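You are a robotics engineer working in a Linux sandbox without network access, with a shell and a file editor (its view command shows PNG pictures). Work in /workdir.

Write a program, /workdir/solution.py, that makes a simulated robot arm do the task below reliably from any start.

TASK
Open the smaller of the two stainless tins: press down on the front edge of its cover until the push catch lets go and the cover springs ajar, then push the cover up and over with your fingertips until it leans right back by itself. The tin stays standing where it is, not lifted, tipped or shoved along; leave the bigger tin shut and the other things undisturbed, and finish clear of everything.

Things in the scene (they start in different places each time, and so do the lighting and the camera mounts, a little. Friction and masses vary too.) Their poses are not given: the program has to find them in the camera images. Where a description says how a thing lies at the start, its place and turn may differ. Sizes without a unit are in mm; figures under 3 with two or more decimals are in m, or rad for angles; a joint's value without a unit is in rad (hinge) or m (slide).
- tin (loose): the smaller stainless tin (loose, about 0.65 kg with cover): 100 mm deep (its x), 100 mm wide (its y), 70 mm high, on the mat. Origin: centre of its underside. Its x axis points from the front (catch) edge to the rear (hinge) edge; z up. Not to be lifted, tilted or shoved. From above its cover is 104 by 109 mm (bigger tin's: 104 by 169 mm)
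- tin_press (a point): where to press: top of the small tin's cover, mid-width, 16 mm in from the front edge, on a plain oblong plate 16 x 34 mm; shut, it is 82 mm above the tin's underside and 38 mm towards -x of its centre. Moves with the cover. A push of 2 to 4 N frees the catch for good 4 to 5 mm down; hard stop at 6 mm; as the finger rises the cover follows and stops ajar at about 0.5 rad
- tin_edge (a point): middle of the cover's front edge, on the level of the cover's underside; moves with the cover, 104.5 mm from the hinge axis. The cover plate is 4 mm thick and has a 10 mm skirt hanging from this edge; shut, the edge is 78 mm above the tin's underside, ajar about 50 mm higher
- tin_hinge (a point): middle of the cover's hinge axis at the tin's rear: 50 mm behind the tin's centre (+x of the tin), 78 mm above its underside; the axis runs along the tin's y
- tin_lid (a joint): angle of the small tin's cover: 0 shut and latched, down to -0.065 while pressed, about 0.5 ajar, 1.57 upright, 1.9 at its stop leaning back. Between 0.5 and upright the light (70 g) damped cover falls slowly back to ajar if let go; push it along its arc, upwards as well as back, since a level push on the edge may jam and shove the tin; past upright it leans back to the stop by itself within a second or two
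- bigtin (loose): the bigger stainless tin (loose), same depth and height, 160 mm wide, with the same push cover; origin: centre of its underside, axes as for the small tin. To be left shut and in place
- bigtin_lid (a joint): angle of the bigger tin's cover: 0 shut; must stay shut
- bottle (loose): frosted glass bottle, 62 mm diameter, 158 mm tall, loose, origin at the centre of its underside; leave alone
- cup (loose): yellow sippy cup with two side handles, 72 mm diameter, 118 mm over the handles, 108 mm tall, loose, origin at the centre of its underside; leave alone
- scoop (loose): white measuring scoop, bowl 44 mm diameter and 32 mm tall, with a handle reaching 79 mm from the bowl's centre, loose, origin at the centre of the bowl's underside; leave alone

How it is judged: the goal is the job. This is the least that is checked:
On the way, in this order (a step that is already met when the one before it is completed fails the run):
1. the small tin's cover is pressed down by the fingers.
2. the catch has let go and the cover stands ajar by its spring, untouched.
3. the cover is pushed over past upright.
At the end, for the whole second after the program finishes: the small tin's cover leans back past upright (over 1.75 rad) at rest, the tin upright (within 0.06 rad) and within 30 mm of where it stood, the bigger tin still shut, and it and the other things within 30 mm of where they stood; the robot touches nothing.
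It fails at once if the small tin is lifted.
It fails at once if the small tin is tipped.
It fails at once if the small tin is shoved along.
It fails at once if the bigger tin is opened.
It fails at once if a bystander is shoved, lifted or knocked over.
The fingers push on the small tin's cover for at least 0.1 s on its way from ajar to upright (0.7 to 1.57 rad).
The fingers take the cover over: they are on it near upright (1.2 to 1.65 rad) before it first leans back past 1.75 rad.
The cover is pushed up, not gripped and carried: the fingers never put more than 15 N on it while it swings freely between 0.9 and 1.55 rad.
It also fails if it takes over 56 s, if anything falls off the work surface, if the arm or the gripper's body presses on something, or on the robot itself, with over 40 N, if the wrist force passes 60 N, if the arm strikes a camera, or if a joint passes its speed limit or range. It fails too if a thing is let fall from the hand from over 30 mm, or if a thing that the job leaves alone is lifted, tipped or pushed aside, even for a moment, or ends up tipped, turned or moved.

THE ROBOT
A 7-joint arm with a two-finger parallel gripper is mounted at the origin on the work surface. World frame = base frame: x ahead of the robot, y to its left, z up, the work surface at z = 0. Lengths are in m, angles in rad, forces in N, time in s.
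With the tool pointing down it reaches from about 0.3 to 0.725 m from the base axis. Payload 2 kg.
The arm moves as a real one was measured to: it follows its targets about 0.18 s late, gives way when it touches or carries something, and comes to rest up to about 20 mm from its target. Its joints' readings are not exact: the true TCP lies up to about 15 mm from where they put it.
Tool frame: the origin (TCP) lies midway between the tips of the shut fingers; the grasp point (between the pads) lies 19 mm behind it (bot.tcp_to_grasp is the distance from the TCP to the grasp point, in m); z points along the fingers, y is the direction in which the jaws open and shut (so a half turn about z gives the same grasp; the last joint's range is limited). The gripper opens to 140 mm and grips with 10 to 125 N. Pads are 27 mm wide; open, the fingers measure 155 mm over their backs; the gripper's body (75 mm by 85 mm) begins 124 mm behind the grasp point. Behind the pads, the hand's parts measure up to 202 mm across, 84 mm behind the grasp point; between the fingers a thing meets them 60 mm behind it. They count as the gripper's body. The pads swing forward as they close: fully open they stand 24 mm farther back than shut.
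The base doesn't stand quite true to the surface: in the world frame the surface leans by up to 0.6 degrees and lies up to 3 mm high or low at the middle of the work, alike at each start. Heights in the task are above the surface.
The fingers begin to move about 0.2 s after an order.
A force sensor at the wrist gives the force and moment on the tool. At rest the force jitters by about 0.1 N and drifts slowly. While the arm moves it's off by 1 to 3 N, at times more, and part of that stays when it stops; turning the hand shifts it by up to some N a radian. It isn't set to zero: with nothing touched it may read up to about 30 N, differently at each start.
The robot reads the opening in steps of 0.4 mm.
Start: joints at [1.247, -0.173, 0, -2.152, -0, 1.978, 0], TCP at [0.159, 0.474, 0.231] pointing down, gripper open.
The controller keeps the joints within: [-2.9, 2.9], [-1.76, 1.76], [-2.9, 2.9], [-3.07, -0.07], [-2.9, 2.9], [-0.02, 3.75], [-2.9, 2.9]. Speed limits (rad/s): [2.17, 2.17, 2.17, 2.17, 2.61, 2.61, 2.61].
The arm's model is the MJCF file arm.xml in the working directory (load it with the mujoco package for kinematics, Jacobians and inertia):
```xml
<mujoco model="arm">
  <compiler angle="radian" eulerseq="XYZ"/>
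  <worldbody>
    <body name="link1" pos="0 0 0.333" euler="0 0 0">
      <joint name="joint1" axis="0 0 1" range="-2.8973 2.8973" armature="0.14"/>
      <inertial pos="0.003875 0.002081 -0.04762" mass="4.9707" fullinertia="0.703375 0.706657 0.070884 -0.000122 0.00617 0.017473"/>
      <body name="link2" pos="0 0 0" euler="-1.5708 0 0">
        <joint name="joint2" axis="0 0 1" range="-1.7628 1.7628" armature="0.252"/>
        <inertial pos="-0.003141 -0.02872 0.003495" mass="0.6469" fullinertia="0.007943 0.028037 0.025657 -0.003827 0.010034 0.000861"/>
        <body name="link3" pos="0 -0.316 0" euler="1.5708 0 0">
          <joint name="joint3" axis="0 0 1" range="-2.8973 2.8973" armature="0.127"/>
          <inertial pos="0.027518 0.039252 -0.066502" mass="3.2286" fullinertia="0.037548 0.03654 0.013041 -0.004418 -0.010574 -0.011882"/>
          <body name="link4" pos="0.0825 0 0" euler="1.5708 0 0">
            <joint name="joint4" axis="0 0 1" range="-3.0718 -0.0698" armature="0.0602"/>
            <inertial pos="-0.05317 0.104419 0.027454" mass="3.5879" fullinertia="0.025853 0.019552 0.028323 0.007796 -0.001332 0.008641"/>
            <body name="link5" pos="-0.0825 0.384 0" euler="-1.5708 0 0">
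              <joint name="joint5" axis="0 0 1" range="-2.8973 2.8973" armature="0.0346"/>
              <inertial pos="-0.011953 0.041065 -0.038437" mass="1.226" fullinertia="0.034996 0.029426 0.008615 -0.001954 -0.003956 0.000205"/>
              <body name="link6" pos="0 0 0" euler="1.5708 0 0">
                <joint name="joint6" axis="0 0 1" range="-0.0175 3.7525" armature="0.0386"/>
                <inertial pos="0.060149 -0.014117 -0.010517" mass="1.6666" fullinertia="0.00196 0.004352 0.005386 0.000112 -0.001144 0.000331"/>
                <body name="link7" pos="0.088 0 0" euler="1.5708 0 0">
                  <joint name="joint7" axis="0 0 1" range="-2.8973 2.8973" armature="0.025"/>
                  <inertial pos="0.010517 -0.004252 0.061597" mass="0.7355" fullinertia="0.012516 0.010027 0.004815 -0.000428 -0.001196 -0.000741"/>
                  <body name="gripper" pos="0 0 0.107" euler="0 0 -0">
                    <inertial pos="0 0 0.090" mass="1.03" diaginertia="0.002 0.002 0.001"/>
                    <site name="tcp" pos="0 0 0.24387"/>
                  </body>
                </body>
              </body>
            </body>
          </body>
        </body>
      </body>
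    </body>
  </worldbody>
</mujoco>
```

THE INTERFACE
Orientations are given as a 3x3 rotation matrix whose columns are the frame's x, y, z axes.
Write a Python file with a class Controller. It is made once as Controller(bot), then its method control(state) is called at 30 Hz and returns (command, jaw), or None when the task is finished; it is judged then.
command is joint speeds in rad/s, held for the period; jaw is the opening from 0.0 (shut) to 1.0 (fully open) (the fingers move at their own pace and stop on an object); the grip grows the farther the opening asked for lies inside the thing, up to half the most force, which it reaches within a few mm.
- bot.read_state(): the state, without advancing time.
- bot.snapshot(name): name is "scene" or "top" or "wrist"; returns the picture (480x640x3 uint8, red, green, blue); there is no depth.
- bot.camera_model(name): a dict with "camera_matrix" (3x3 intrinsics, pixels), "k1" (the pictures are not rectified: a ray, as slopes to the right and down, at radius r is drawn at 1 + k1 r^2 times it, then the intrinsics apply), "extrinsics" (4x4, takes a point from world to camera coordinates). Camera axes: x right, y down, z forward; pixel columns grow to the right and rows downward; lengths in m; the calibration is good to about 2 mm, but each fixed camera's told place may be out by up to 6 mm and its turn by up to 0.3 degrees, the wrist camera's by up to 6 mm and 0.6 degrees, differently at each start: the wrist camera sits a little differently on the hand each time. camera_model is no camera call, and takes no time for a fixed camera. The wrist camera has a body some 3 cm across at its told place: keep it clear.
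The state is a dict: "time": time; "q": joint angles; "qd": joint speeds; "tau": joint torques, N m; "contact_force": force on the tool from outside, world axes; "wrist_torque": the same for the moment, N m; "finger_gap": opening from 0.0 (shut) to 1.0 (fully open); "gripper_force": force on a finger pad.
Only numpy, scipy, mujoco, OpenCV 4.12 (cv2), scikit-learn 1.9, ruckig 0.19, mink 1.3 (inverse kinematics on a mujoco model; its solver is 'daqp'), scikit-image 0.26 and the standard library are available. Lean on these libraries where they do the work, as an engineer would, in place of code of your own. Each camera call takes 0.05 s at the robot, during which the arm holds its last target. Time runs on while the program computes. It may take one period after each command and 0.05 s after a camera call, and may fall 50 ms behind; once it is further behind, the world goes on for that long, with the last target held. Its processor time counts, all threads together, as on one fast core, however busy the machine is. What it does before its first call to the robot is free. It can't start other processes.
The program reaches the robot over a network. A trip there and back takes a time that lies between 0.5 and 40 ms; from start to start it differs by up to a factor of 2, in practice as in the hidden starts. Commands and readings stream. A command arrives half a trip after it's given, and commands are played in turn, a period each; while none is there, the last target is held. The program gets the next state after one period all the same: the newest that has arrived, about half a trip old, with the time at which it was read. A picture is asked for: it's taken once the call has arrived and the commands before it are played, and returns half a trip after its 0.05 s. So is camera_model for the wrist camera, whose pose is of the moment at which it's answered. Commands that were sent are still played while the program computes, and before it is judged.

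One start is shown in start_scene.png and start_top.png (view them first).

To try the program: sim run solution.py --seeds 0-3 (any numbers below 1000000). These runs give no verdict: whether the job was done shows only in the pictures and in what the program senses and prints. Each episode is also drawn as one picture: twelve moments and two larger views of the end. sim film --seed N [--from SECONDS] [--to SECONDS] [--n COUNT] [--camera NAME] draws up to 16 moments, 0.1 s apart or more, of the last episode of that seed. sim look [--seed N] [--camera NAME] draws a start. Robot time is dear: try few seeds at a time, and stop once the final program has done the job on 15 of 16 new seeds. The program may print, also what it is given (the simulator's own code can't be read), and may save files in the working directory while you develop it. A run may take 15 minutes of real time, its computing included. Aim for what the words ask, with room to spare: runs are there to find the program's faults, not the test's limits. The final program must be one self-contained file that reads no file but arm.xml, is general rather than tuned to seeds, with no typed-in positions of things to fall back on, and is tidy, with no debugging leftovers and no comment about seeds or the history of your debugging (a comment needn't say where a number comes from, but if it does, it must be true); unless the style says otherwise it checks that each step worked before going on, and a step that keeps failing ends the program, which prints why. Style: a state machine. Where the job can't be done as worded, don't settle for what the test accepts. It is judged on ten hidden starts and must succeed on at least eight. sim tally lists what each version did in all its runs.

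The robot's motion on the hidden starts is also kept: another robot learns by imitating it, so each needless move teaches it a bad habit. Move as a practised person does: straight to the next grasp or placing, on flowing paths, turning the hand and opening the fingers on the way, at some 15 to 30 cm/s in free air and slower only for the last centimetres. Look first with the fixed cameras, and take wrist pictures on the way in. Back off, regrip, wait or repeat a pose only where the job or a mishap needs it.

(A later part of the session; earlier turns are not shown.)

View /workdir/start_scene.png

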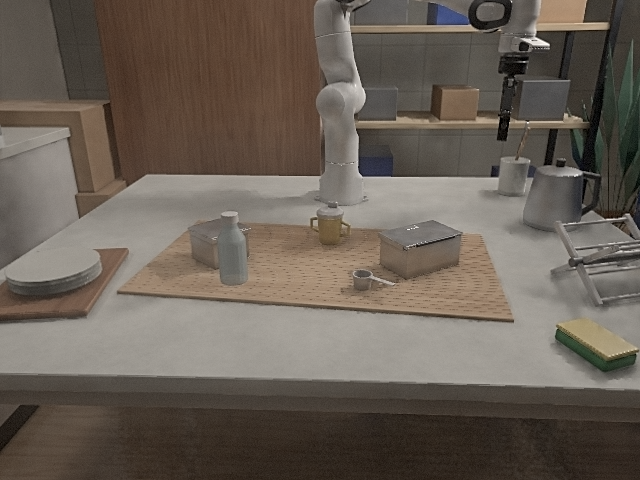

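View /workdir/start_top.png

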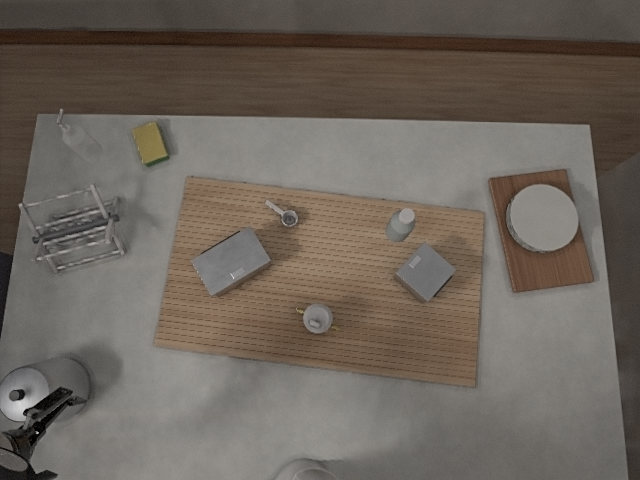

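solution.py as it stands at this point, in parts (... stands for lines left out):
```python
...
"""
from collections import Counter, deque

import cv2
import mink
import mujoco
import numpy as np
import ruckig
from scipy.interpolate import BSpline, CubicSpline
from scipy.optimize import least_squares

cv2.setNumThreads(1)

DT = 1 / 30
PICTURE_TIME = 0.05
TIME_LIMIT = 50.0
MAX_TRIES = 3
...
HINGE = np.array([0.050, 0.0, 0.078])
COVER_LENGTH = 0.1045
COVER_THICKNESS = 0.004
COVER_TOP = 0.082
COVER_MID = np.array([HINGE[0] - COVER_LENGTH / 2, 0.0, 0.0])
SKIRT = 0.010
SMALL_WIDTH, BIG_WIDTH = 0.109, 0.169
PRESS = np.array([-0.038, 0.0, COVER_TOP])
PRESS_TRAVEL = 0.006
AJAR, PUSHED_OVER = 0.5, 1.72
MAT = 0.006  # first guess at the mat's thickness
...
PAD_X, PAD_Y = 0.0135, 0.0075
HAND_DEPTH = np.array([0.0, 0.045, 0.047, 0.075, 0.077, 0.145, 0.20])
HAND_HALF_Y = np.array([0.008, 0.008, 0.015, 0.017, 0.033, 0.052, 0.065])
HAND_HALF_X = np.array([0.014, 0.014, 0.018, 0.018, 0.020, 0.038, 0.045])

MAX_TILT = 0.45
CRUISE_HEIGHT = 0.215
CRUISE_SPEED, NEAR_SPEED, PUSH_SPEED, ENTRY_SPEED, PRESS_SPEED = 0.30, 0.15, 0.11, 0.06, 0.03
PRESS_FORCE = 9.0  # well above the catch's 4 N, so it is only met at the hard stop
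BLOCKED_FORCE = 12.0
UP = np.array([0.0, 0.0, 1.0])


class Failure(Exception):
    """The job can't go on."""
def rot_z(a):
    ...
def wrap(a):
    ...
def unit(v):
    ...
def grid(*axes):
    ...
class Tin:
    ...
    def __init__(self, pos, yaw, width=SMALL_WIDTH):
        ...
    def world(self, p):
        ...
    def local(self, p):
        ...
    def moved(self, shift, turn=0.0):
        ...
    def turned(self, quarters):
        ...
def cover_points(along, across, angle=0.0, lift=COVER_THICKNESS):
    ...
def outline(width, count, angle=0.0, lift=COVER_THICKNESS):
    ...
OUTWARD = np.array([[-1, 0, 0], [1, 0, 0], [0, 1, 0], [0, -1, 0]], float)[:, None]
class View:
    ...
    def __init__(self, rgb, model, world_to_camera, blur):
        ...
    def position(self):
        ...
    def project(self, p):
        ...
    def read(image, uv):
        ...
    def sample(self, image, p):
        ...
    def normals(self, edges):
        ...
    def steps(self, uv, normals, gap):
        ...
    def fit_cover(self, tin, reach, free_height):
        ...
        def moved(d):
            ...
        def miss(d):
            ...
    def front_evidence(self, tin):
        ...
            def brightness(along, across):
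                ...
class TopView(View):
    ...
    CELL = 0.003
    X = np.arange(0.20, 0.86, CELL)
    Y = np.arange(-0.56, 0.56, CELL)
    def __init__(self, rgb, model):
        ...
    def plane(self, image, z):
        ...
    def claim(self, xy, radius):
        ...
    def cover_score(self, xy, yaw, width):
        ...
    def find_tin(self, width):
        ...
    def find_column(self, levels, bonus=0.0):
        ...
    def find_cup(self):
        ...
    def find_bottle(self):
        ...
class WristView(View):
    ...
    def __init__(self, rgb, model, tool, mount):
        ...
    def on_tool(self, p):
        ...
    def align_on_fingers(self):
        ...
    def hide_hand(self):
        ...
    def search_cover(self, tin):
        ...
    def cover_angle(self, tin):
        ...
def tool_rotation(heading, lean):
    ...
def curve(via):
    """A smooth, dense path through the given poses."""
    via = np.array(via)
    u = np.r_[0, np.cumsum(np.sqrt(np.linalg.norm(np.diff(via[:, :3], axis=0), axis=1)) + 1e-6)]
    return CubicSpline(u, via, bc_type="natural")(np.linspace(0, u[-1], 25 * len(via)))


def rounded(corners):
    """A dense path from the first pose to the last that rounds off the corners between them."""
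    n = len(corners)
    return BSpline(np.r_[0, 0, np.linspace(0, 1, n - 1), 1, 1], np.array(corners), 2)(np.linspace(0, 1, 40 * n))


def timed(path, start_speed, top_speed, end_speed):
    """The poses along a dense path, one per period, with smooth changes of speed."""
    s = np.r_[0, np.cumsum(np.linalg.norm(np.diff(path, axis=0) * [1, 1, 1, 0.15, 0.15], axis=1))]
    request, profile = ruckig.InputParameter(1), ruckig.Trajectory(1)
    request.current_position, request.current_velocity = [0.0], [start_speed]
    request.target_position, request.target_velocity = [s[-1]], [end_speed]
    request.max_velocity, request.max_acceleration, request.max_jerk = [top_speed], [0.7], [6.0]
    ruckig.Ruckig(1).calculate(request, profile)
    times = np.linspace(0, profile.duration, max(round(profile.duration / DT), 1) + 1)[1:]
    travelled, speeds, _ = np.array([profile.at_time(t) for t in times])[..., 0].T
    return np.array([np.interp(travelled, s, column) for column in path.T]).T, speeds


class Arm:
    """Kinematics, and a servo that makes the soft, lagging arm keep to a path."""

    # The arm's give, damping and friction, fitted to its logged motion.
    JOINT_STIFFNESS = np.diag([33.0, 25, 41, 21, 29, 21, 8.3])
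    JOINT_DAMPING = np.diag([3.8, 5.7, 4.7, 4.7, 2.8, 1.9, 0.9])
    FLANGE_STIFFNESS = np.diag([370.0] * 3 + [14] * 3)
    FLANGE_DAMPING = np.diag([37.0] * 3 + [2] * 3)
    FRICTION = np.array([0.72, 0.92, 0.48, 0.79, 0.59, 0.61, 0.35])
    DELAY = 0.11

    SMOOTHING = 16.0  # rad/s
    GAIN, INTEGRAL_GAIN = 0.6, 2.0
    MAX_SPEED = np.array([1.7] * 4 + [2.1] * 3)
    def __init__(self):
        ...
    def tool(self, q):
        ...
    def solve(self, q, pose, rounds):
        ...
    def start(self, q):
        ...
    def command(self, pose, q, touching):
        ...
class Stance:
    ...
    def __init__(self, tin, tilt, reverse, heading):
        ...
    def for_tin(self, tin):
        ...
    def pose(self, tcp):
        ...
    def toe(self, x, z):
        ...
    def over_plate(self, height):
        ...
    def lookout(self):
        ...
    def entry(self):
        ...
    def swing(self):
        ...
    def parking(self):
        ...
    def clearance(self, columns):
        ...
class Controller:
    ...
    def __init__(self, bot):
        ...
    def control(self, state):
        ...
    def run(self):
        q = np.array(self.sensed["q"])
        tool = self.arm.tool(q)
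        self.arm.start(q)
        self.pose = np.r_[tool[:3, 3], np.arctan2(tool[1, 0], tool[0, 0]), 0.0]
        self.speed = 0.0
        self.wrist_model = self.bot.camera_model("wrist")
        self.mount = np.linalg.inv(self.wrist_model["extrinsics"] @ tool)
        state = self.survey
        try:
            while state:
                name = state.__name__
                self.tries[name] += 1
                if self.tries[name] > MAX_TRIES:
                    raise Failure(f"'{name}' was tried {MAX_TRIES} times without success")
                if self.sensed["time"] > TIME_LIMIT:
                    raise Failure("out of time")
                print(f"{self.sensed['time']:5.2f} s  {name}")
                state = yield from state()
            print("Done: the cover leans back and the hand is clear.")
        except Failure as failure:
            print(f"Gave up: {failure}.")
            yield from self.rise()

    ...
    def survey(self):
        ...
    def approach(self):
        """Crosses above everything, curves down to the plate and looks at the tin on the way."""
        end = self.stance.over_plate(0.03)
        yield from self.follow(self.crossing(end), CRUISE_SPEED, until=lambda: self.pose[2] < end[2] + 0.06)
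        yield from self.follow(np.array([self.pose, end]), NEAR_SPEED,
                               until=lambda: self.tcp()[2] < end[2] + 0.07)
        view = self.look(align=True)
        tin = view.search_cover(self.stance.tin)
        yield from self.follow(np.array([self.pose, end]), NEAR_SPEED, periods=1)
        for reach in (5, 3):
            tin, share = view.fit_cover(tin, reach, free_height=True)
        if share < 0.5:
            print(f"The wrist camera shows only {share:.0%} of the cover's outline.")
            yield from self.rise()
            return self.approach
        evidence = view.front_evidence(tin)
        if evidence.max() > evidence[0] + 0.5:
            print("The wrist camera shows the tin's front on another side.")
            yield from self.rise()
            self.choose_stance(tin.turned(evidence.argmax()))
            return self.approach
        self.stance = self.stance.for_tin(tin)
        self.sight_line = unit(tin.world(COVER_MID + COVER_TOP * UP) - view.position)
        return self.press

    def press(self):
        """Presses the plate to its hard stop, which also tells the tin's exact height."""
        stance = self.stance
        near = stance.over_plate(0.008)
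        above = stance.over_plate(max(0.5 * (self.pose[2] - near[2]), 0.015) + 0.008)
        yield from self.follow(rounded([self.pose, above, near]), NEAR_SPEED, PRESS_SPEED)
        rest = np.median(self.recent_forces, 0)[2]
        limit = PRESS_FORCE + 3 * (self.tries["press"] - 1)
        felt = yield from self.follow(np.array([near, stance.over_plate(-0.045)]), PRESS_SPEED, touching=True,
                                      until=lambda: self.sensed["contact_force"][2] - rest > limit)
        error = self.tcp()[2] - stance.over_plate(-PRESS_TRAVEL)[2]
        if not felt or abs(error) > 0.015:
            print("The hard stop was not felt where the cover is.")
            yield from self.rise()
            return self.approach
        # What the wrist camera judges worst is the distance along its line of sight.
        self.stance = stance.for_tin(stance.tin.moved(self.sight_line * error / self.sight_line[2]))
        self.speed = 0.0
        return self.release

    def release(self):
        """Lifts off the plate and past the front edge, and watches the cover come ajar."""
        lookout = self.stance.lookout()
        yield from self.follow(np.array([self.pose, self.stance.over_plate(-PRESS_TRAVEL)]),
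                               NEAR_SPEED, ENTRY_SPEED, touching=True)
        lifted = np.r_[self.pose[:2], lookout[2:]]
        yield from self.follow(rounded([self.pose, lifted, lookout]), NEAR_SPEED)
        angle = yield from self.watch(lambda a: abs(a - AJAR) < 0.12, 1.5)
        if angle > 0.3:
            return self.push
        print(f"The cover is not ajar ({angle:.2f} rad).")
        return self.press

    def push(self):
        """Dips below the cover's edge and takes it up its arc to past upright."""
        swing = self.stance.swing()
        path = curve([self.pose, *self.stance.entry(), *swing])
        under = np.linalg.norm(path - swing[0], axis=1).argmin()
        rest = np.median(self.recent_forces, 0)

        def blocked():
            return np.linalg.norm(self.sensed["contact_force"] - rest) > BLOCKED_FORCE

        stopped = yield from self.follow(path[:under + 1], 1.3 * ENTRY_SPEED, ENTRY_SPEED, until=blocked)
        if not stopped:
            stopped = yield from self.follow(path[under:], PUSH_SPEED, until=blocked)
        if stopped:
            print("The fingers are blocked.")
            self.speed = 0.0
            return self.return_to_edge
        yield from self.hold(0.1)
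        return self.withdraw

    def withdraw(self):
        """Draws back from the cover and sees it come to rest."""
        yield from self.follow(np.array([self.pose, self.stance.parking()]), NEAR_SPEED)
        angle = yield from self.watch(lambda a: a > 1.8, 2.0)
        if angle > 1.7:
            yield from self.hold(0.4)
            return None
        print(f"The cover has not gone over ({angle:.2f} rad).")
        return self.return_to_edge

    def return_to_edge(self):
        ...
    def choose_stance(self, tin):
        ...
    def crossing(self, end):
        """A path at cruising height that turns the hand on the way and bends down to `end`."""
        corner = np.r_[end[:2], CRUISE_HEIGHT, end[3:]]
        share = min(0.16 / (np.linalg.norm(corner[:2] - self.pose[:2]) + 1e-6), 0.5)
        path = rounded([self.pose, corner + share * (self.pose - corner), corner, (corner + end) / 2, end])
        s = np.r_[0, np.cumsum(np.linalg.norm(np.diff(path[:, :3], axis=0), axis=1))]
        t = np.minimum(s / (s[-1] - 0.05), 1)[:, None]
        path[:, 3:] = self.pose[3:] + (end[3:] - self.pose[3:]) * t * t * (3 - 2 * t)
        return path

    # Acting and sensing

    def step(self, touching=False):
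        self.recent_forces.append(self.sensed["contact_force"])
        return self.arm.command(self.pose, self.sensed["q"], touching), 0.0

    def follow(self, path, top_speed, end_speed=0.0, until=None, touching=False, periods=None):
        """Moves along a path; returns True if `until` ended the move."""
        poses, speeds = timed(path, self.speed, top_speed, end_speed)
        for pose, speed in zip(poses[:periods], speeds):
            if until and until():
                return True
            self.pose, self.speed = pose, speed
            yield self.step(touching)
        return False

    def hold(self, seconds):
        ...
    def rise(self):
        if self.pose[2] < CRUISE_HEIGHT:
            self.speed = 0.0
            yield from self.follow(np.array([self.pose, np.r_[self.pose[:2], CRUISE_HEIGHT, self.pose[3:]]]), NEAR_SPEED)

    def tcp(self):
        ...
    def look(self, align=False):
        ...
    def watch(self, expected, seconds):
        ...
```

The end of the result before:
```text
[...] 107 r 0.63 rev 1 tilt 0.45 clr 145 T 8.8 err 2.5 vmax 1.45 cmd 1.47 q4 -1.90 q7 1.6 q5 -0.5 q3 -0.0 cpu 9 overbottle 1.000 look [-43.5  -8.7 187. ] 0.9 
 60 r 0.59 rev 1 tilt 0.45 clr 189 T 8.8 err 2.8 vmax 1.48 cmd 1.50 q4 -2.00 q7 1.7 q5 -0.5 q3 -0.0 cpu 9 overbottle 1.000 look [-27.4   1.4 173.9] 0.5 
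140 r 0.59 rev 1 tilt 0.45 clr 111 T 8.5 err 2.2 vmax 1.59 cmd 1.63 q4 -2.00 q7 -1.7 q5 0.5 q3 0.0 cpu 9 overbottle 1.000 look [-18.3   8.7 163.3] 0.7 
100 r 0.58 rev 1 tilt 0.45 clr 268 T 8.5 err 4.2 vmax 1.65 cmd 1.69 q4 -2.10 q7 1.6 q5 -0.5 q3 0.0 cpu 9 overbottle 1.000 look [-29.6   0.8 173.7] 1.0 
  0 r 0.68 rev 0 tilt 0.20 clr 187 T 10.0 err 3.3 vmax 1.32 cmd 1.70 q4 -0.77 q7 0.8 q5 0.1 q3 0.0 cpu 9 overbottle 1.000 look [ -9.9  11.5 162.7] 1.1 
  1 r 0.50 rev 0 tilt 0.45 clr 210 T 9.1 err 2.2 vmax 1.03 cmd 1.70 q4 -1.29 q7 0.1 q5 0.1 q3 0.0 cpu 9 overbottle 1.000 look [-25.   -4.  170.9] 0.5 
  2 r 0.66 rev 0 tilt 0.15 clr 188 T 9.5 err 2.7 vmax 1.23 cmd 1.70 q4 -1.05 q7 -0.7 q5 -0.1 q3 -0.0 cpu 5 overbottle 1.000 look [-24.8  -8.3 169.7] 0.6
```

```bash
cd /workdir; python - <<'E'
import re
s=open('solution.py').read()
a=s.index('def timed('); b=s.index('class Arm:')
s=s[:a]+'''def timed(path, start_speed, top_speed, end_speed):
    """Poses and speeds along a dense path, one per period; it slows for bends and for its end.

    `top_speed` is one number, or one for each point of the path."""
    moves = np.diff(path, axis=0) * [1, 1, 1, TURN_RADIUS, TURN_RADIUS]
    lengths = np.linalg.norm(moves, axis=1) + 1e-9
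    s = np.r_[0, np.cumsum(lengths)]
    bend = np.linalg.norm(np.diff(moves / lengths[:, None], axis=0), axis=1) / lengths[1:]
    squared = np.minimum(np.r_[start_speed ** 2, 2 * ACCELERATION / (bend + 1e-6), end_speed ** 2],
                         np.square(top_speed))
    gain = 2 * ACCELERATION * s
    squared = np.minimum(np.minimum.accumulate(squared - gain) + gain,
                         np.minimum.accumulate((squared + gain)[::-1])[::-1] - gain)
    speeds = np.sqrt(np.maximum(squared, 1e-8))
    times = np.r_[0, np.cumsum(2 * lengths / (speeds[1:] + speeds[:-1]))]
    ticks = np.linspace(0, times[-1], max(round(times[-1] / DT), 1) + 1)[1:]
    return np.array([np.interp(ticks, times, column) for column in path.T]).T, np.interp(ticks, times, speeds)


'''+s[b:]
s=s.replace("import ruckig\n","").replace("PRESS_FORCE = 9.0","ACCELERATION = 0.5\nTURN_RADIUS = 0.18  # a turn of the hand is timed like a move on this radius\nPRESS_FORCE = 9.0")
s=s.replace('''def rounded(corners):''','''def line(start, end):
    return np.linspace(start, end, 60)


def rounded(corners):''')
s=s.replace("np.arctan2(tool[1, 0], tool[0, 0]), 0.0]","np.arctan2(tool[1, 0], tool[0, 0]), np.arcsin(tool[2, 0])]")
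a=s.index('        end = self.stance.over_plate(0.03)'); b=s.index('        for reach in (5, 3):')
s=s[:a]+'''        end = self.stance.over_plate(0.025)
        path = self.crossing(end)
        speeds = np.interp(path[:, 2], [end[2] + 0.04, CRUISE_HEIGHT - 0.01], [NEAR_SPEED, CRUISE_SPEED])
        yield from self.follow(path, speeds, ENTRY_SPEED, until=lambda: self.tcp()[2] < end[2] + 0.07)
        view = self.look(align=True)
        tin = view.search_cover(self.stance.tin)
'''+s[b:]
s=s.replace("""        above = stance.over_plate(max(0.5 * (self.pose[2] - near[2]), 0.015) + 0.008)
        yield from self.follow(rounded([self.pose, above, near]), NEAR_SPEED, PRESS_SPEED)
""","""        above = stance.over_plate(0.025)
        yield from self.follow(rounded([self.pose, above, near]), NEAR_SPEED, PRESS_SPEED)
""")
s=s.replace("np.array([near, stance.over_plate(-0.045)]), PRESS_SPEED, touching=True,\n                                      until","line(near, stance.over_plate(-0.045)), PRESS_SPEED, touching=True,\n                                      until")
a=s.index('        yield from self.follow(np.array([self.pose, self.stance.over_plate(-PRESS_TRAVEL)])'); b=s.index('        angle = yield from self.watch(lambda a: abs(a - AJAR) < 0.12, 1.5)')
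s=s[:a]+'''        unloaded = np.r_[self.pose[:2], self.stance.over_plate(0.0)[2:]]
        lifted = np.r_[self.pose[:2], lookout[2:]]
        yield from self.follow(rounded([self.pose, unloaded, lifted, lookout]), NEAR_SPEED, touching=True)
'''+s[b:]
s=s.replace("""        under = np.linalg.norm(path - swing[0], axis=1).argmin()
""","""        speeds = np.interp(np.linalg.norm(path - swing[0], axis=1), [0.01, 0.04], [ENTRY_SPEED, PUSH_SPEED])
""")
a=s.index("\n        def blocked():"); b=s.index('            print("The fingers are blocked.")')
s=s[:a]+'''        blocked = yield from self.follow(
            path, speeds, until=lambda: np.linalg.norm(self.sensed["contact_force"] - rest) > BLOCKED_FORCE)
        if blocked:
'''+s[b:]
s=s.replace("np.array([self.pose, self.stance.parking()])","line(self.pose, self.stance.parking())").replace("np.array([self.pose, np.r_[self.pose[:2], CRUISE_HEIGHT, self.pose[3:]]])","line(self.pose, np.r_[self.pose[:2], CRUISE_HEIGHT, self.pose[3:]])")
s=s.replace("min(0.16 / (np","min(0.40 / (np").replace("+ 1e-6), 0.5)\n        path = rounded([self.pose, corner + share * (self.pose - corner), corner, (corner + end) / 2, end])","+ 1e-6), 0.9)\n        path = rounded([self.pose, corner + share * (self.pose - corner), corner, end])")
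s=s.replace("min(0.40 / (np","min(0.26 / (np")
s=s.replace(", touching=False, periods=None):",", touching=False):").replace("""        poses, speeds = timed(path, self.speed, top_speed, end_speed)
        for pose, speed in zip(poses[:periods], speeds):""","""        for pose, speed in zip(*timed(path, self.speed, top_speed, end_speed)):""")
open('solution.py','w').write(s)
E
export OMP_NUM_THREADS=1; python mock.py 62 | awk 'NR<14||NR>50'; python mock.py >mock.txt;  sort -k13 -n mock.txt | tail -3; sort -k15 -n mock.txt | tail -4;sort -k17 -n mock.txt | tail -4;sort -k19 -n mock.txt | grep -c 'cmd 1.70'; sort -k29 -n mock.txt | head -3; grep -c . mock.txt
```

```text
 0.00 s  survey
 0.00 s  approach
 3.67 s  press
 4.86 s  release
 5.92 s  push
 8.25 s  withdraw
Done: the cover leans back and the hand is clear.

0.03 approach [ 611.7 -656.2  221.8] [ 613.2 -657.5  221.7] 26680 [-1.4 -7.1 -1.1 -6.9  0.1  1.3 -3. ]
0.10 approach [ 608.8 -653.1  221.7] [ 613.1 -656.3  221.5] 21 [-0.8 -2.  -0.3 -2.4 -0.2  1.1 -1.8]
0.17 approach [ 605.8 -650.   221.6] [ 612.7 -654.1  221.3] 39 [-0.7 -0.9 -0.3 -1.2 -0.3  0.6 -1.2]
0.23 approach [ 602.8 -646.9  221.6] [ 611.6 -650.9  221.3] 53 [-0.7 -0.7 -0.3 -0.9 -0.3  0.4 -1.2]
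0.30 approach [ 597.2 -641.   221.5] [ 609.8 -647.3  221.5] 64 [-2.1 -6.6 -1.7 -6.1 -0.6  0.7 -2.8]
2.83 approach [ 118.6 -139.8  211.8] [ 154.  -177.   212.3] 287 [-5.3  6.8  0.9  8.4  1.4 -2.1 -0.1]
2.90 approach [ 105.4 -126.   211.6] [ 140.9 -163.4  211.7] 281 [-5.2  7.   0.9  8.9  1.4 -2.2 -0.3]
2.97 approach [  92.1 -112.1  211.3] [ 128.2 -149.8  211.1] 279 [-5.1  7.2  0.9  9.4  1.3 -2.3 -0.5]
3.03 approach [ 78.7 -98.1 211. ] [ 115.4 -136.3  210.5] 280 [-5.   7.4  0.9 10.   1.2 -2.6 -0.7]
3.10 approach [ 65.3 -84.  210.8] [ 102.3 -122.7  210. ] 284 [-5.   7.7  1.  10.7  1.1 -2.9 -0.8]
3.17 approach [ 51.8 -69.9 209.7] [  89.  -108.9  209.6] 289 [-4.9  8.3  1.2 10.9  1.  -2.7 -0.7]
3.23 approach [ 38.3 -55.8 207.2] [ 75.6 -94.8 209. ] 292 [-4.7  8.6  1.3 11.   0.8 -2.5 -0.6]
3.30 approach [ 25.1 -41.9 202.6] [ 62.2 -80.6 208. ] 294 [-4.5  8.7  1.4 10.8  0.6 -2.1 -0.5]
3.37 approach [ 12.4 -28.6 195.6] [ 48.9 -66.4 206. ] 294 [-4.   7.9  1.6  9.3  0.3 -1.2 -0.5]
3.43 approach [  1.5 -17.2 186.2] [ 35.8 -52.5 202.4] 291 [-3.2  5.5  1.7  5.8 -0.2  0.1 -0.3]
3.50 approach [ -7.   -8.3 175.3] [ 23.4 -39.2 196.9] 282 [-2.6  3.5  1.7  2.6 -0.7  1.5 -0.3]
3.57 approach [-13.   -2.1 163.9] [ 12.2 -27.2 189.2] 271 [-2.2  1.9  1.9 -0.7 -2.1  5.5 -0. ]
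3.63 approach [-16.9   2.1 153.2] [  2.7 -16.8 179.8] 244 [-1.9  1.4  1.7 -1.1 -1.8  3.6 -0.1]
3.76 press [-19.1   3.1 143.2] [ -7.2  -4.5 160.9] 518 [ 0.1 -1.   1.7 -4.9 -1.7  4.6  2.1]
3.82 press [-20.6   2.3 133.1] [-10.   -1.3 152.3] 136 [-1.5  1.9  1.6 -1.7 -1.2  4.6  2.4]
3.89 press [-21.9   1.5 122.9] [-12.8  -0.2 145. ] 113 [-1.4  1.1  1.6 -3.6 -1.   5.1  1.3]
3.96 press [-23.1   0.8 112.8] [-15.6  -0.1 138.9] 99 [-1.3  1.9  1.5 -2.1 -0.9  4.   1. ]
4.02 press [-24.    0.3 103.8] [-18.6  -0.2 132.7] 106 [-1.1  1.   1.3 -1.9 -0.6  3.   0.8]
4.09 press [-24.4   0.1  97.1] [-20.7  -0.2 125.2] 121 [-0.8  0.8  1.  -1.3 -0.4  2.   0.5]
4.16 press [-24.6   0.   92.7] [-21.7  -0.2 116.6] 132 [-0.5  0.7  0.7 -0.5 -0.3  1.2  0.2]
4.22 press [-24.6  -0.   90.3] [-21.9   0.  107.7] 131 [-0.3  0.6  0.5  0.2 -0.2  0.4  0. ]
4.29 press [-24.6  -0.   88.4] [-21.6   0.3  99.7] 115 [-0.2  0.8  0.4  0.2 -0.3  0.5  0. ]
4.36 press [-24.6  -0.   86.4] [-21.3   0.6  93.3] 91 [-0.2  0.4  0.4 -0.  -0.3  0.5  0. ]
4.42 press [-24.6  -0.   84.4] [-21.3   0.9  88.5] 66 [-0.2  0.2  0.4 -0.2 -0.2  0.5  0.1]
4.49 press [-24.6  -0.   82.4] [-21.5   0.9  85.2] 44 [-0.3  0.2  0.4 -0.4 -0.2  0.6  0.1]
4.56 press [-24.6  -0.   80.4] [-21.9   0.8  83.1] 29 [-0.3  0.2  0.3 -0.4 -0.2  0.6  0. ]
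4.62 press [-24.6  -0.   78.4] [-22.2   0.5  81.7] 20 [-0.2  0.3  0.3 -0.4 -0.1  0.7  0. ]
4.69 press [-24.6  -0.   76.4] [-22.4   0.2  80.6] 17 [-0.2  0.4  0.2 -0.3 -0.1  0.7  0. ]
4.76 press [-24.6  -0.   74.4] [-22.4  -0.1  79.4] 19 [-0.2  0.4  0.2 -0.3 -0.1  0.7 -0. ]
4.82 press [-24.6  -0.   72.4] [-22.4  -0.2  77.9] 24 [-0.1  0.4  0.1 -0.2 -0.1  0.6  0. ]
4.89 release [-24.6   0.   71.7] [-22.2  -0.2  76.1] 29 [-0.1 -1.4  0.1 -0.1  0.  -0.8 -0.1]
4.96 release [-24.6  -0.   73.9] [-22.1  -0.2  74.2] 26 [-0.1 -0.9  0.1  1.7  0.  -3.8 -0.1]
5.02 release [-24.6  -0.   78.3] [-21.8  -0.2  73.3] 9 [-0.  -0.9  0.1  2.2  0.  -4.3 -0.2]
5.09 release [-24.6   0.   84.9] [-22.1  -0.1  73.8] 13 [-0.  -1.   0.1  1.9  0.  -3.4 -0.2]
5.16 release [-24.6  -0.   93.4] [-23.2   0.1  75.4] 36 [-0.  -0.7  0.   2.1 -0.  -3.3 -0.2]
5.22 release [-24.7   0.  100.3] [-25.1   0.4  78.7] 64 [ 0.   0.8  0.   2.4 -0.  -2.6 -0.1]
5.29 release [-28.1   0.  105.7] [-26.2   0.5  83.7] 82 [ 0.5  6.5 -0.1 10.6  0.  -4.3  0.7]
5.36 release [-35.6   0.  109.7] [-27.1   0.3  89.8] 95 [ 0.7  9.2 -0.2 14.6  0.  -5.2  1.1]
5.42 release [-45.2  -0.  112.2] [-29.1   0.   96.4] 107 [ 0.6  7.4 -0.2 12.9  0.1 -5.2  0.9]
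5.49 release [-55.1   0.  113.5] [-33.2  -0.4 102.9] 119 [ 0.5  7.2 -0.1 12.9  0.1 -5.3  0.5]
5.56 release [-63.9   0.  114.1] [-39.8  -0.6 108.3] 130 [ 0.3  4.9 -0.1  9.6  0.1 -4.5  0.1]
5.62 release [-70.5   0.  114.3] [-47.8  -0.6 112. ] 132 [ 0.3  3.  -0.1  6.3  0.1 -3.3 -0. ]
5.69 release [-74.9  -0.  114.4] [-55.8  -0.4 113.6] 120 [ 0.2  1.2 -0.1  3.   0.1 -2.  -0.2]
5.76 release [-76.8  -0.  114.4] [-62.9  -0.  113.6] 100 [ 0.  -2.3 -0.  -2.6  0.1 -0.1 -0.4]
5.82 release [-77.4   0.  114.4] [-68.2   0.4 112.5] 75 [ 0.  -2.2  0.1 -3.  -0.2  0.4 -0.3]
5.89 release [-77.4   0.  114.4] [-71.7   0.7 111.2] 51 [ 0.  -0.   0.1 -0.1 -0.2  0.2 -0.2]
6.02 push [-77.5  -0.  113.9] [-75.1   0.7 110.1] 67 [ 0.   0.4  0.1 -0.3 -0.2  0.8 -0.1]
6.08 push [-77.6  -0.  111.8] [-76.1   0.5 110.4] 16 [ 0.  -0.2  0.1 -3.  -0.3  4.7  0.1]
6.15 push [-77.6   0.  107.3] [-76.7   0.5 110.6] 4 [ 0.  -1.6  0.1 -5.8 -0.2  4.6  0.2]
6.22 push [-77.2  -0.  101.7] [-76.5   0.3 110.1] 11 [-0.1 -2.8  0.1 -6.  -0.2  3.5  0.2]
6.28 push [-75.7   0.   96.5] [-75.5   0.1 108.7] 34 [-0.1 -4.6  0.1 -8.4 -0.1  3.9  0. ]
6.35 push [-73.2   0.   92.2] [-74.1  -0.1 105.7] 54 [-0.2 -3.7  0.1 -7.5 -0.1  4.2 -0.1]
6.42 push [-70.   -0.   88.8] [-73.5   0.1 101.1] 74 [-0.2 -3.5  0.1 -6.8 -0.1  3.7 -0.2]
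6.48 push [-66.1  -0.   87. ] [-72.7   0.3  95.8] 81 [-0.2 -3.6  0.1 -6.  -0.1  2.7 -0.3]
6.55 push [-62.1   0.   87.3] [-71.    0.3  91. ] 75 [-0.2 -2.7  0.  -3.9 -0.   1.5 -0.3]
6.62 push [-58.6  -0.   89.3] [-68.3   0.1  87.7] 62 [-0.2 -1.6  0.  -2.1 -0.   0.7 -0.2]
6.68 push [-55.7  -0.   92.1] [-65.   -0.3  86.4] 52 [-0.1 -1.1 -0.  -1.  -0.   0.1 -0.1]
6.75 push [-53.6  -0.   95.5] [-61.6  -0.7  87.1] 54 [-0.1 -0.8 -0.  -0.4 -0.  -0.3  0. ]
6.82 push [-51.8  -0.   99.1] [-58.5  -1.2  89.5] 62 [-0.1 -0.8 -0.   0.1 -0.  -1.6  0.1]
6.88 push [-50.3  -0.  102.9] [-55.5  -1.6  93. ] 71 [-0.1 -1.   0.   0.4 -0.  -3.1  0.1]
6.95 push [-48.6  -0.  107.1] [-53.1  -1.9  96.9] 68 [-0.2 -1.5  0.  -0.5 -0.  -1.8  0. ]
7.02 push [-46.6   0.  111.7] [-51.4  -1.9 101. ] 65 [-0.2 -2.1  0.  -1.5 -0.  -1.1 -0.1]
7.08 push [-43.8  -0.  116.6] [-50.1  -1.7 105. ] 63 [-0.2 -2.8  0.1 -2.5 -0.  -0.7 -0.3]
7.15 push [-40.2   0.  121.8] [-48.6  -1.4 108.9] 64 [-0.3 -3.2  0.1 -3.1 -0.  -0.4 -0.4]
7.22 push [-35.9   0.  127.3] [-46.7  -0.9 112.9] 69 [-0.3 -3.6  0.1 -3.5 -0.  -0.2 -0.4]
7.28 push [-31.2   0.  133. ] [-44.1  -0.4 117.2] 78 [-0.2 -3.2  0.  -3.1 -0.  -0.  -0.4]
7.35 push [-26.2  -0.  138.4] [-40.8   0.1 122. ] 89 [-0.3 -3.5  0.  -3.7 -0.   0.4 -0.5]
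7.42 push [-20.8  -0.  143.4] [-37.    0.4 127.1] 98 [-0.3 -3.9  0.  -4.7 -0.   1.7 -0.5]
7.48 push [-14.8   0.  147.7] [-32.7   0.7 132.5] 105 [-0.3 -4.  -0.  -5.2 -0.   2.2 -0.5]
7.55 push [ -8.4   0.  151.4] [-27.6   0.7 137.9] 112 [-0.3 -4.  -0.  -5.1 -0.   1.6 -0.6]
7.62 push [ -1.7  -0.  154.5] [-21.7   0.6 143. ] 119 [-0.3 -3.9 -0.  -5.  -0.   1.4 -0.6]
7.68 push [  5.2  -0.  157. ] [-15.    0.3 147.7] 125 [-0.4 -3.8 -0.  -5.  -0.   1.5 -0.7]
7.75 push [ 12.2   0.  159.1] [ -7.6  -0.  152. ] 130 [-0.4 -3.7 -0.1 -5.  -0.   1.7 -0.7]
7.82 push [ 19.4  -0.  160.7] [  0.4  -0.4 155.6] 132 [-0.4 -3.6 -0.1 -5.1 -0.   2.  -0.7]
7.88 push [ 26.7   0.  161.8] [  8.1  -0.6 158.6] 120 [-0.4 -3.5 -0.1 -5.2 -0.   2.1 -0.6]
7.95 push [ 34.    0.  162.2] [ 15.1  -0.6 160.8] 107 [-0.3 -3.1 -0.1 -4.8 -0.1  1.8 -0.5]
8.02 push [ 39.6   0.  162.3] [ 21.8  -0.4 162.2] 101 [-0.2 -0.7 -0.  -1.6 -0.   0.9 -0.2]
8.08 push [ 43.    0.  162.3] [ 28.1  -0.2 162.9] 94 [-0.1  0.2  0.1  0.  -0.   0.1  0. ]
8.15 push [ 44.1   0.  162.3] [ 33.7  -0.  163.1] 80 [-0.1  0.3  0.1  0.5 -0.  -0.3  0.3]
8.22 push [ 44.1   0.  162.3] [ 38.1  -0.  163. ] 60 [-0.  -0.3  0.   0.  -0.  -0.4  0.5]
8.28 withdraw [ 43.8  -0.  162.7] [ 41.   -0.2 162.9] 40 [ 0.1  0.1  0.   1.3  0.  -1.8  0.5]
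8.35 withdraw [ 42.7   0.  164.3] [ 43.   -0.5 162.9] 27 [ 0.2  3.8 -0.   7.8  0.1 -6.   0.4]
8.42 withdraw [ 40.3  -0.  168. ] [ 43.2  -0.6 163.5] 12 [ 0.3  3.6 -0.1  7.   0.1 -4.3  0.5]
8.48 withdraw [ 36.6   0.  173.5] [ 42.3  -0.4 164.3] 22 [ 0.4  3.  -0.1  6.8  0.1 -4.2  0.6]
8.55 withdraw [ 31.7  -0.  180.8] [ 40.1   0.1 166.6] 58 [ 0.5  3.4 -0.1  8.2  0.1 -5.3  0.6]
8.62 withdraw [ 26.4   0.  188.8] [ 37.    0.6 171. ] 88 [ 0.4  2.9 -0.1  6.9  0.  -4.9  0.4]
8.68 withdraw [ 22.1  -0.  195.1] [ 33.7   1.  177.2] 112 [ 0.3  1.7 -0.   4.2  0.  -3.2  0.2]
8.75 withdraw [ 19.   -0.  199.7] [ 30.    1.3 184.2] 120 [ 0.2  0.8 -0.1  2.5  0.  -1.9  0. ]
8.82 withdraw [ 17.2   0.  202.4] [ 26.3   1.4 190.8] 109 [ 0.2  0.  -0.1  0.7  0.1 -0.8 -0.2]
8.88 withdraw [ 16.6   0.  203.4] [ 22.9   1.4 195.9] 86 [ 0.1 -0.3 -0.1 -0.   0.1 -0.2 -0.3]
8.95 withdraw [ 16.6   0.  203.4] [ 20.3   1.5 199.3] 57 [ 0.  -0.4 -0.  -0.3  0.1  0.1 -0.4]
9.02 withdraw [ 16.6   0.  203.4] [ 18.5   1.5 201.2] 33 [ 0.  -0.4 -0.  -0.3  0.1  0.1 -0.3]
9.14 withdraw [ 16.6   0.  203.4] [ 16.8   1.6 202.2] 10 [-0.1 -1.5 -0.  -2.3  0.1  1.5 -0.2]
9.21 withdraw [ 16.6   0.  203.4] [ 16.4   1.6 202.2] 6 [ 0.  -0.9 -0.  -1.3  0.   1.  -0.1]
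9.27 withdraw [ 16.6   0.  203.4] [ 16.3   1.6 202.3] 2 [ 0.  -0.6 -0.  -1.   0.   0.8 -0. ]
9.34 withdraw [ 16.6   0.  203.4] [ 16.3   1.6 202.4] 1 [ 0.1 -0.4 -0.  -0.7  0.   0.5 -0. ]
9.41 withdraw [ 16.6   0.  203.4] [ 16.2   1.5 202.4] 1 [ 0.1 -0.2 -0.  -0.4  0.   0.2 -0. ]
9.47 withdraw [ 16.6   0.  203.4] [ 16.2   1.4 202.4] 1 [ 0.  -0.1 -0.  -0.2  0.   0.1  0. ]
 62 r 0.66 rev 0 tilt 0.10 clr 220 T 9.5 err 3.6 vmax 0.99 cmd 1.46 q4 -1.01 q7 -0.2 q5 -0.0 q3 -0.0 cpu 4 overbottle 1.000 look [ -5.4  -7.  165.8] 0.6 
 86 r 0.48 rev 0 tilt 0.45 clr 79 T 8.9 err 4.6 vmax 0.66 cmd 0.75 q4 -1.78 q7 0.7 q5 0.3 q3 0.0 cpu 9 overbottle 1.000 look [ 11.4   0.7 175.7] 0.9 
113 r 0.51 rev 0 tilt 0.45 clr 126 T 9.0 err 4.6 vmax 0.70 cmd 0.87 q4 -1.63 q7 -0.7 q5 -0.3 q3 -0.0 cpu 8 overbottle 1.000 look [-15.5 -25.6 176.8] 0.5 
 40 r 0.50 rev 0 tilt 0.45 clr 249 T 9.4 err 4.7 vmax 0.72 cmd 0.86 q4 -1.62 q7 0.6 q5 0.3 q3 0.0 cpu 8 overbottle 1.000 look [ -8.5  16.  170. ] 1.0 
 60 r 0.59 rev 1 tilt 0.45 clr 189 T 8.5 err 3.3 vmax 1.38 cmd 1.39 q4 -2.00 q7 1.7 q5 -0.5 q3 -0.0 cpu 8 overbottle 1.000 look [-45.   -3.8 174.7] 0.8 
100 r 0.58 rev 1 tilt 0.45 clr 268 T 8.1 err 4.1 vmax 1.54 cmd 1.56 q4 -2.10 q7 1.6 q5 -0.5 q3 0.0 cpu 8 overbottle 1.000 look [-47.4  -0.8 174.2] 1.4 
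140 r 0.59 rev 1 tilt 0.45 clr 111 T 8.0 err 2.3 vmax 1.58 cmd 1.62 q4 -2.01 q7 -1.7 q5 0.5 q3 0.0 cpu 8 overbottle 1.000 look [ -9.4  16.9 164.5] 0.6 
159 r 0.48 rev 1 tilt 0.35 clr 174 T 8.5 err 2.6 vmax 1.66 cmd 2.10 q4 -2.15 q7 -0.3 q5 0.1 q3 -0.0 cpu 7 overbottle 1.000 look [-32.7  16.4 168.9] 0.2 
119 r 0.52 rev 1 tilt 0.45 clr 111 T 9.0 err 3.8 vmax 1.29 cmd 1.79 q4 -2.15 q7 -0.2 q5 0.1 q3 -0.0 cpu 8 overbottle 1.000 look [-34.9  23.2 169.3] 0.8 
 35 r 0.54 rev 1 tilt 0.45 clr 298 T 9.7 err 2.3 vmax 1.17 cmd 2.10 q4 -2.15 q7 -0.0 q5 0.0 q3 -0.0 cpu 9 overbottle 1.000 look [-34.4  -0.6 159.3] 0.2 
155 r 0.47 rev 1 tilt 0.30 clr 143 T 8.4 err 3.6 vmax 1.27 cmd 2.10 q4 -2.15 q7 -0.1 q5 0.0 q3 0.0 cpu 6 overbottle 1.000 look [-38.9  14.  162.6] 0.3 
159 r 0.48 rev 1 tilt 0.35 clr 174 T 8.5 err 2.6 vmax 1.66 cmd 2.10 q4 -2.15 q7 -0.3 q5 0.1 q3 -0.0 cpu 7 overbottle 1.000 look [-32.7  16.4 168.9] 0.2 
1
  0 r 0.68 rev 0 tilt 0.20 clr 187 T 9.7 err 3.9 vmax 1.00 cmd 1.45 q4 -0.77 q7 0.8 q5 0.1 q3 0.0 cpu 6 overbottle 1.000 look [  3.1  12.9 163.6] 0.6 
  1 r 0.50 rev 0 tilt 0.45 clr 209 T 8.9 err 2.3 vmax 0.84 cmd 1.15 q4 -1.29 q7 0.1 q5 0.1 q3 0.0 cpu 8 overbottle 1.000 look [-12.  -13.4 172.1] 0.4 
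  2 r 0.66 rev 0 tilt 0.15 clr 188 T 9.2 err 3.0 vmax 0.98 cmd 1.24 q4 -1.06 q7 -0.7 q5 -0.1 q3 -0.0 cpu 4 overbottle 1.000 look [-22.4 -22.9 171.9] 0.4 
160
```

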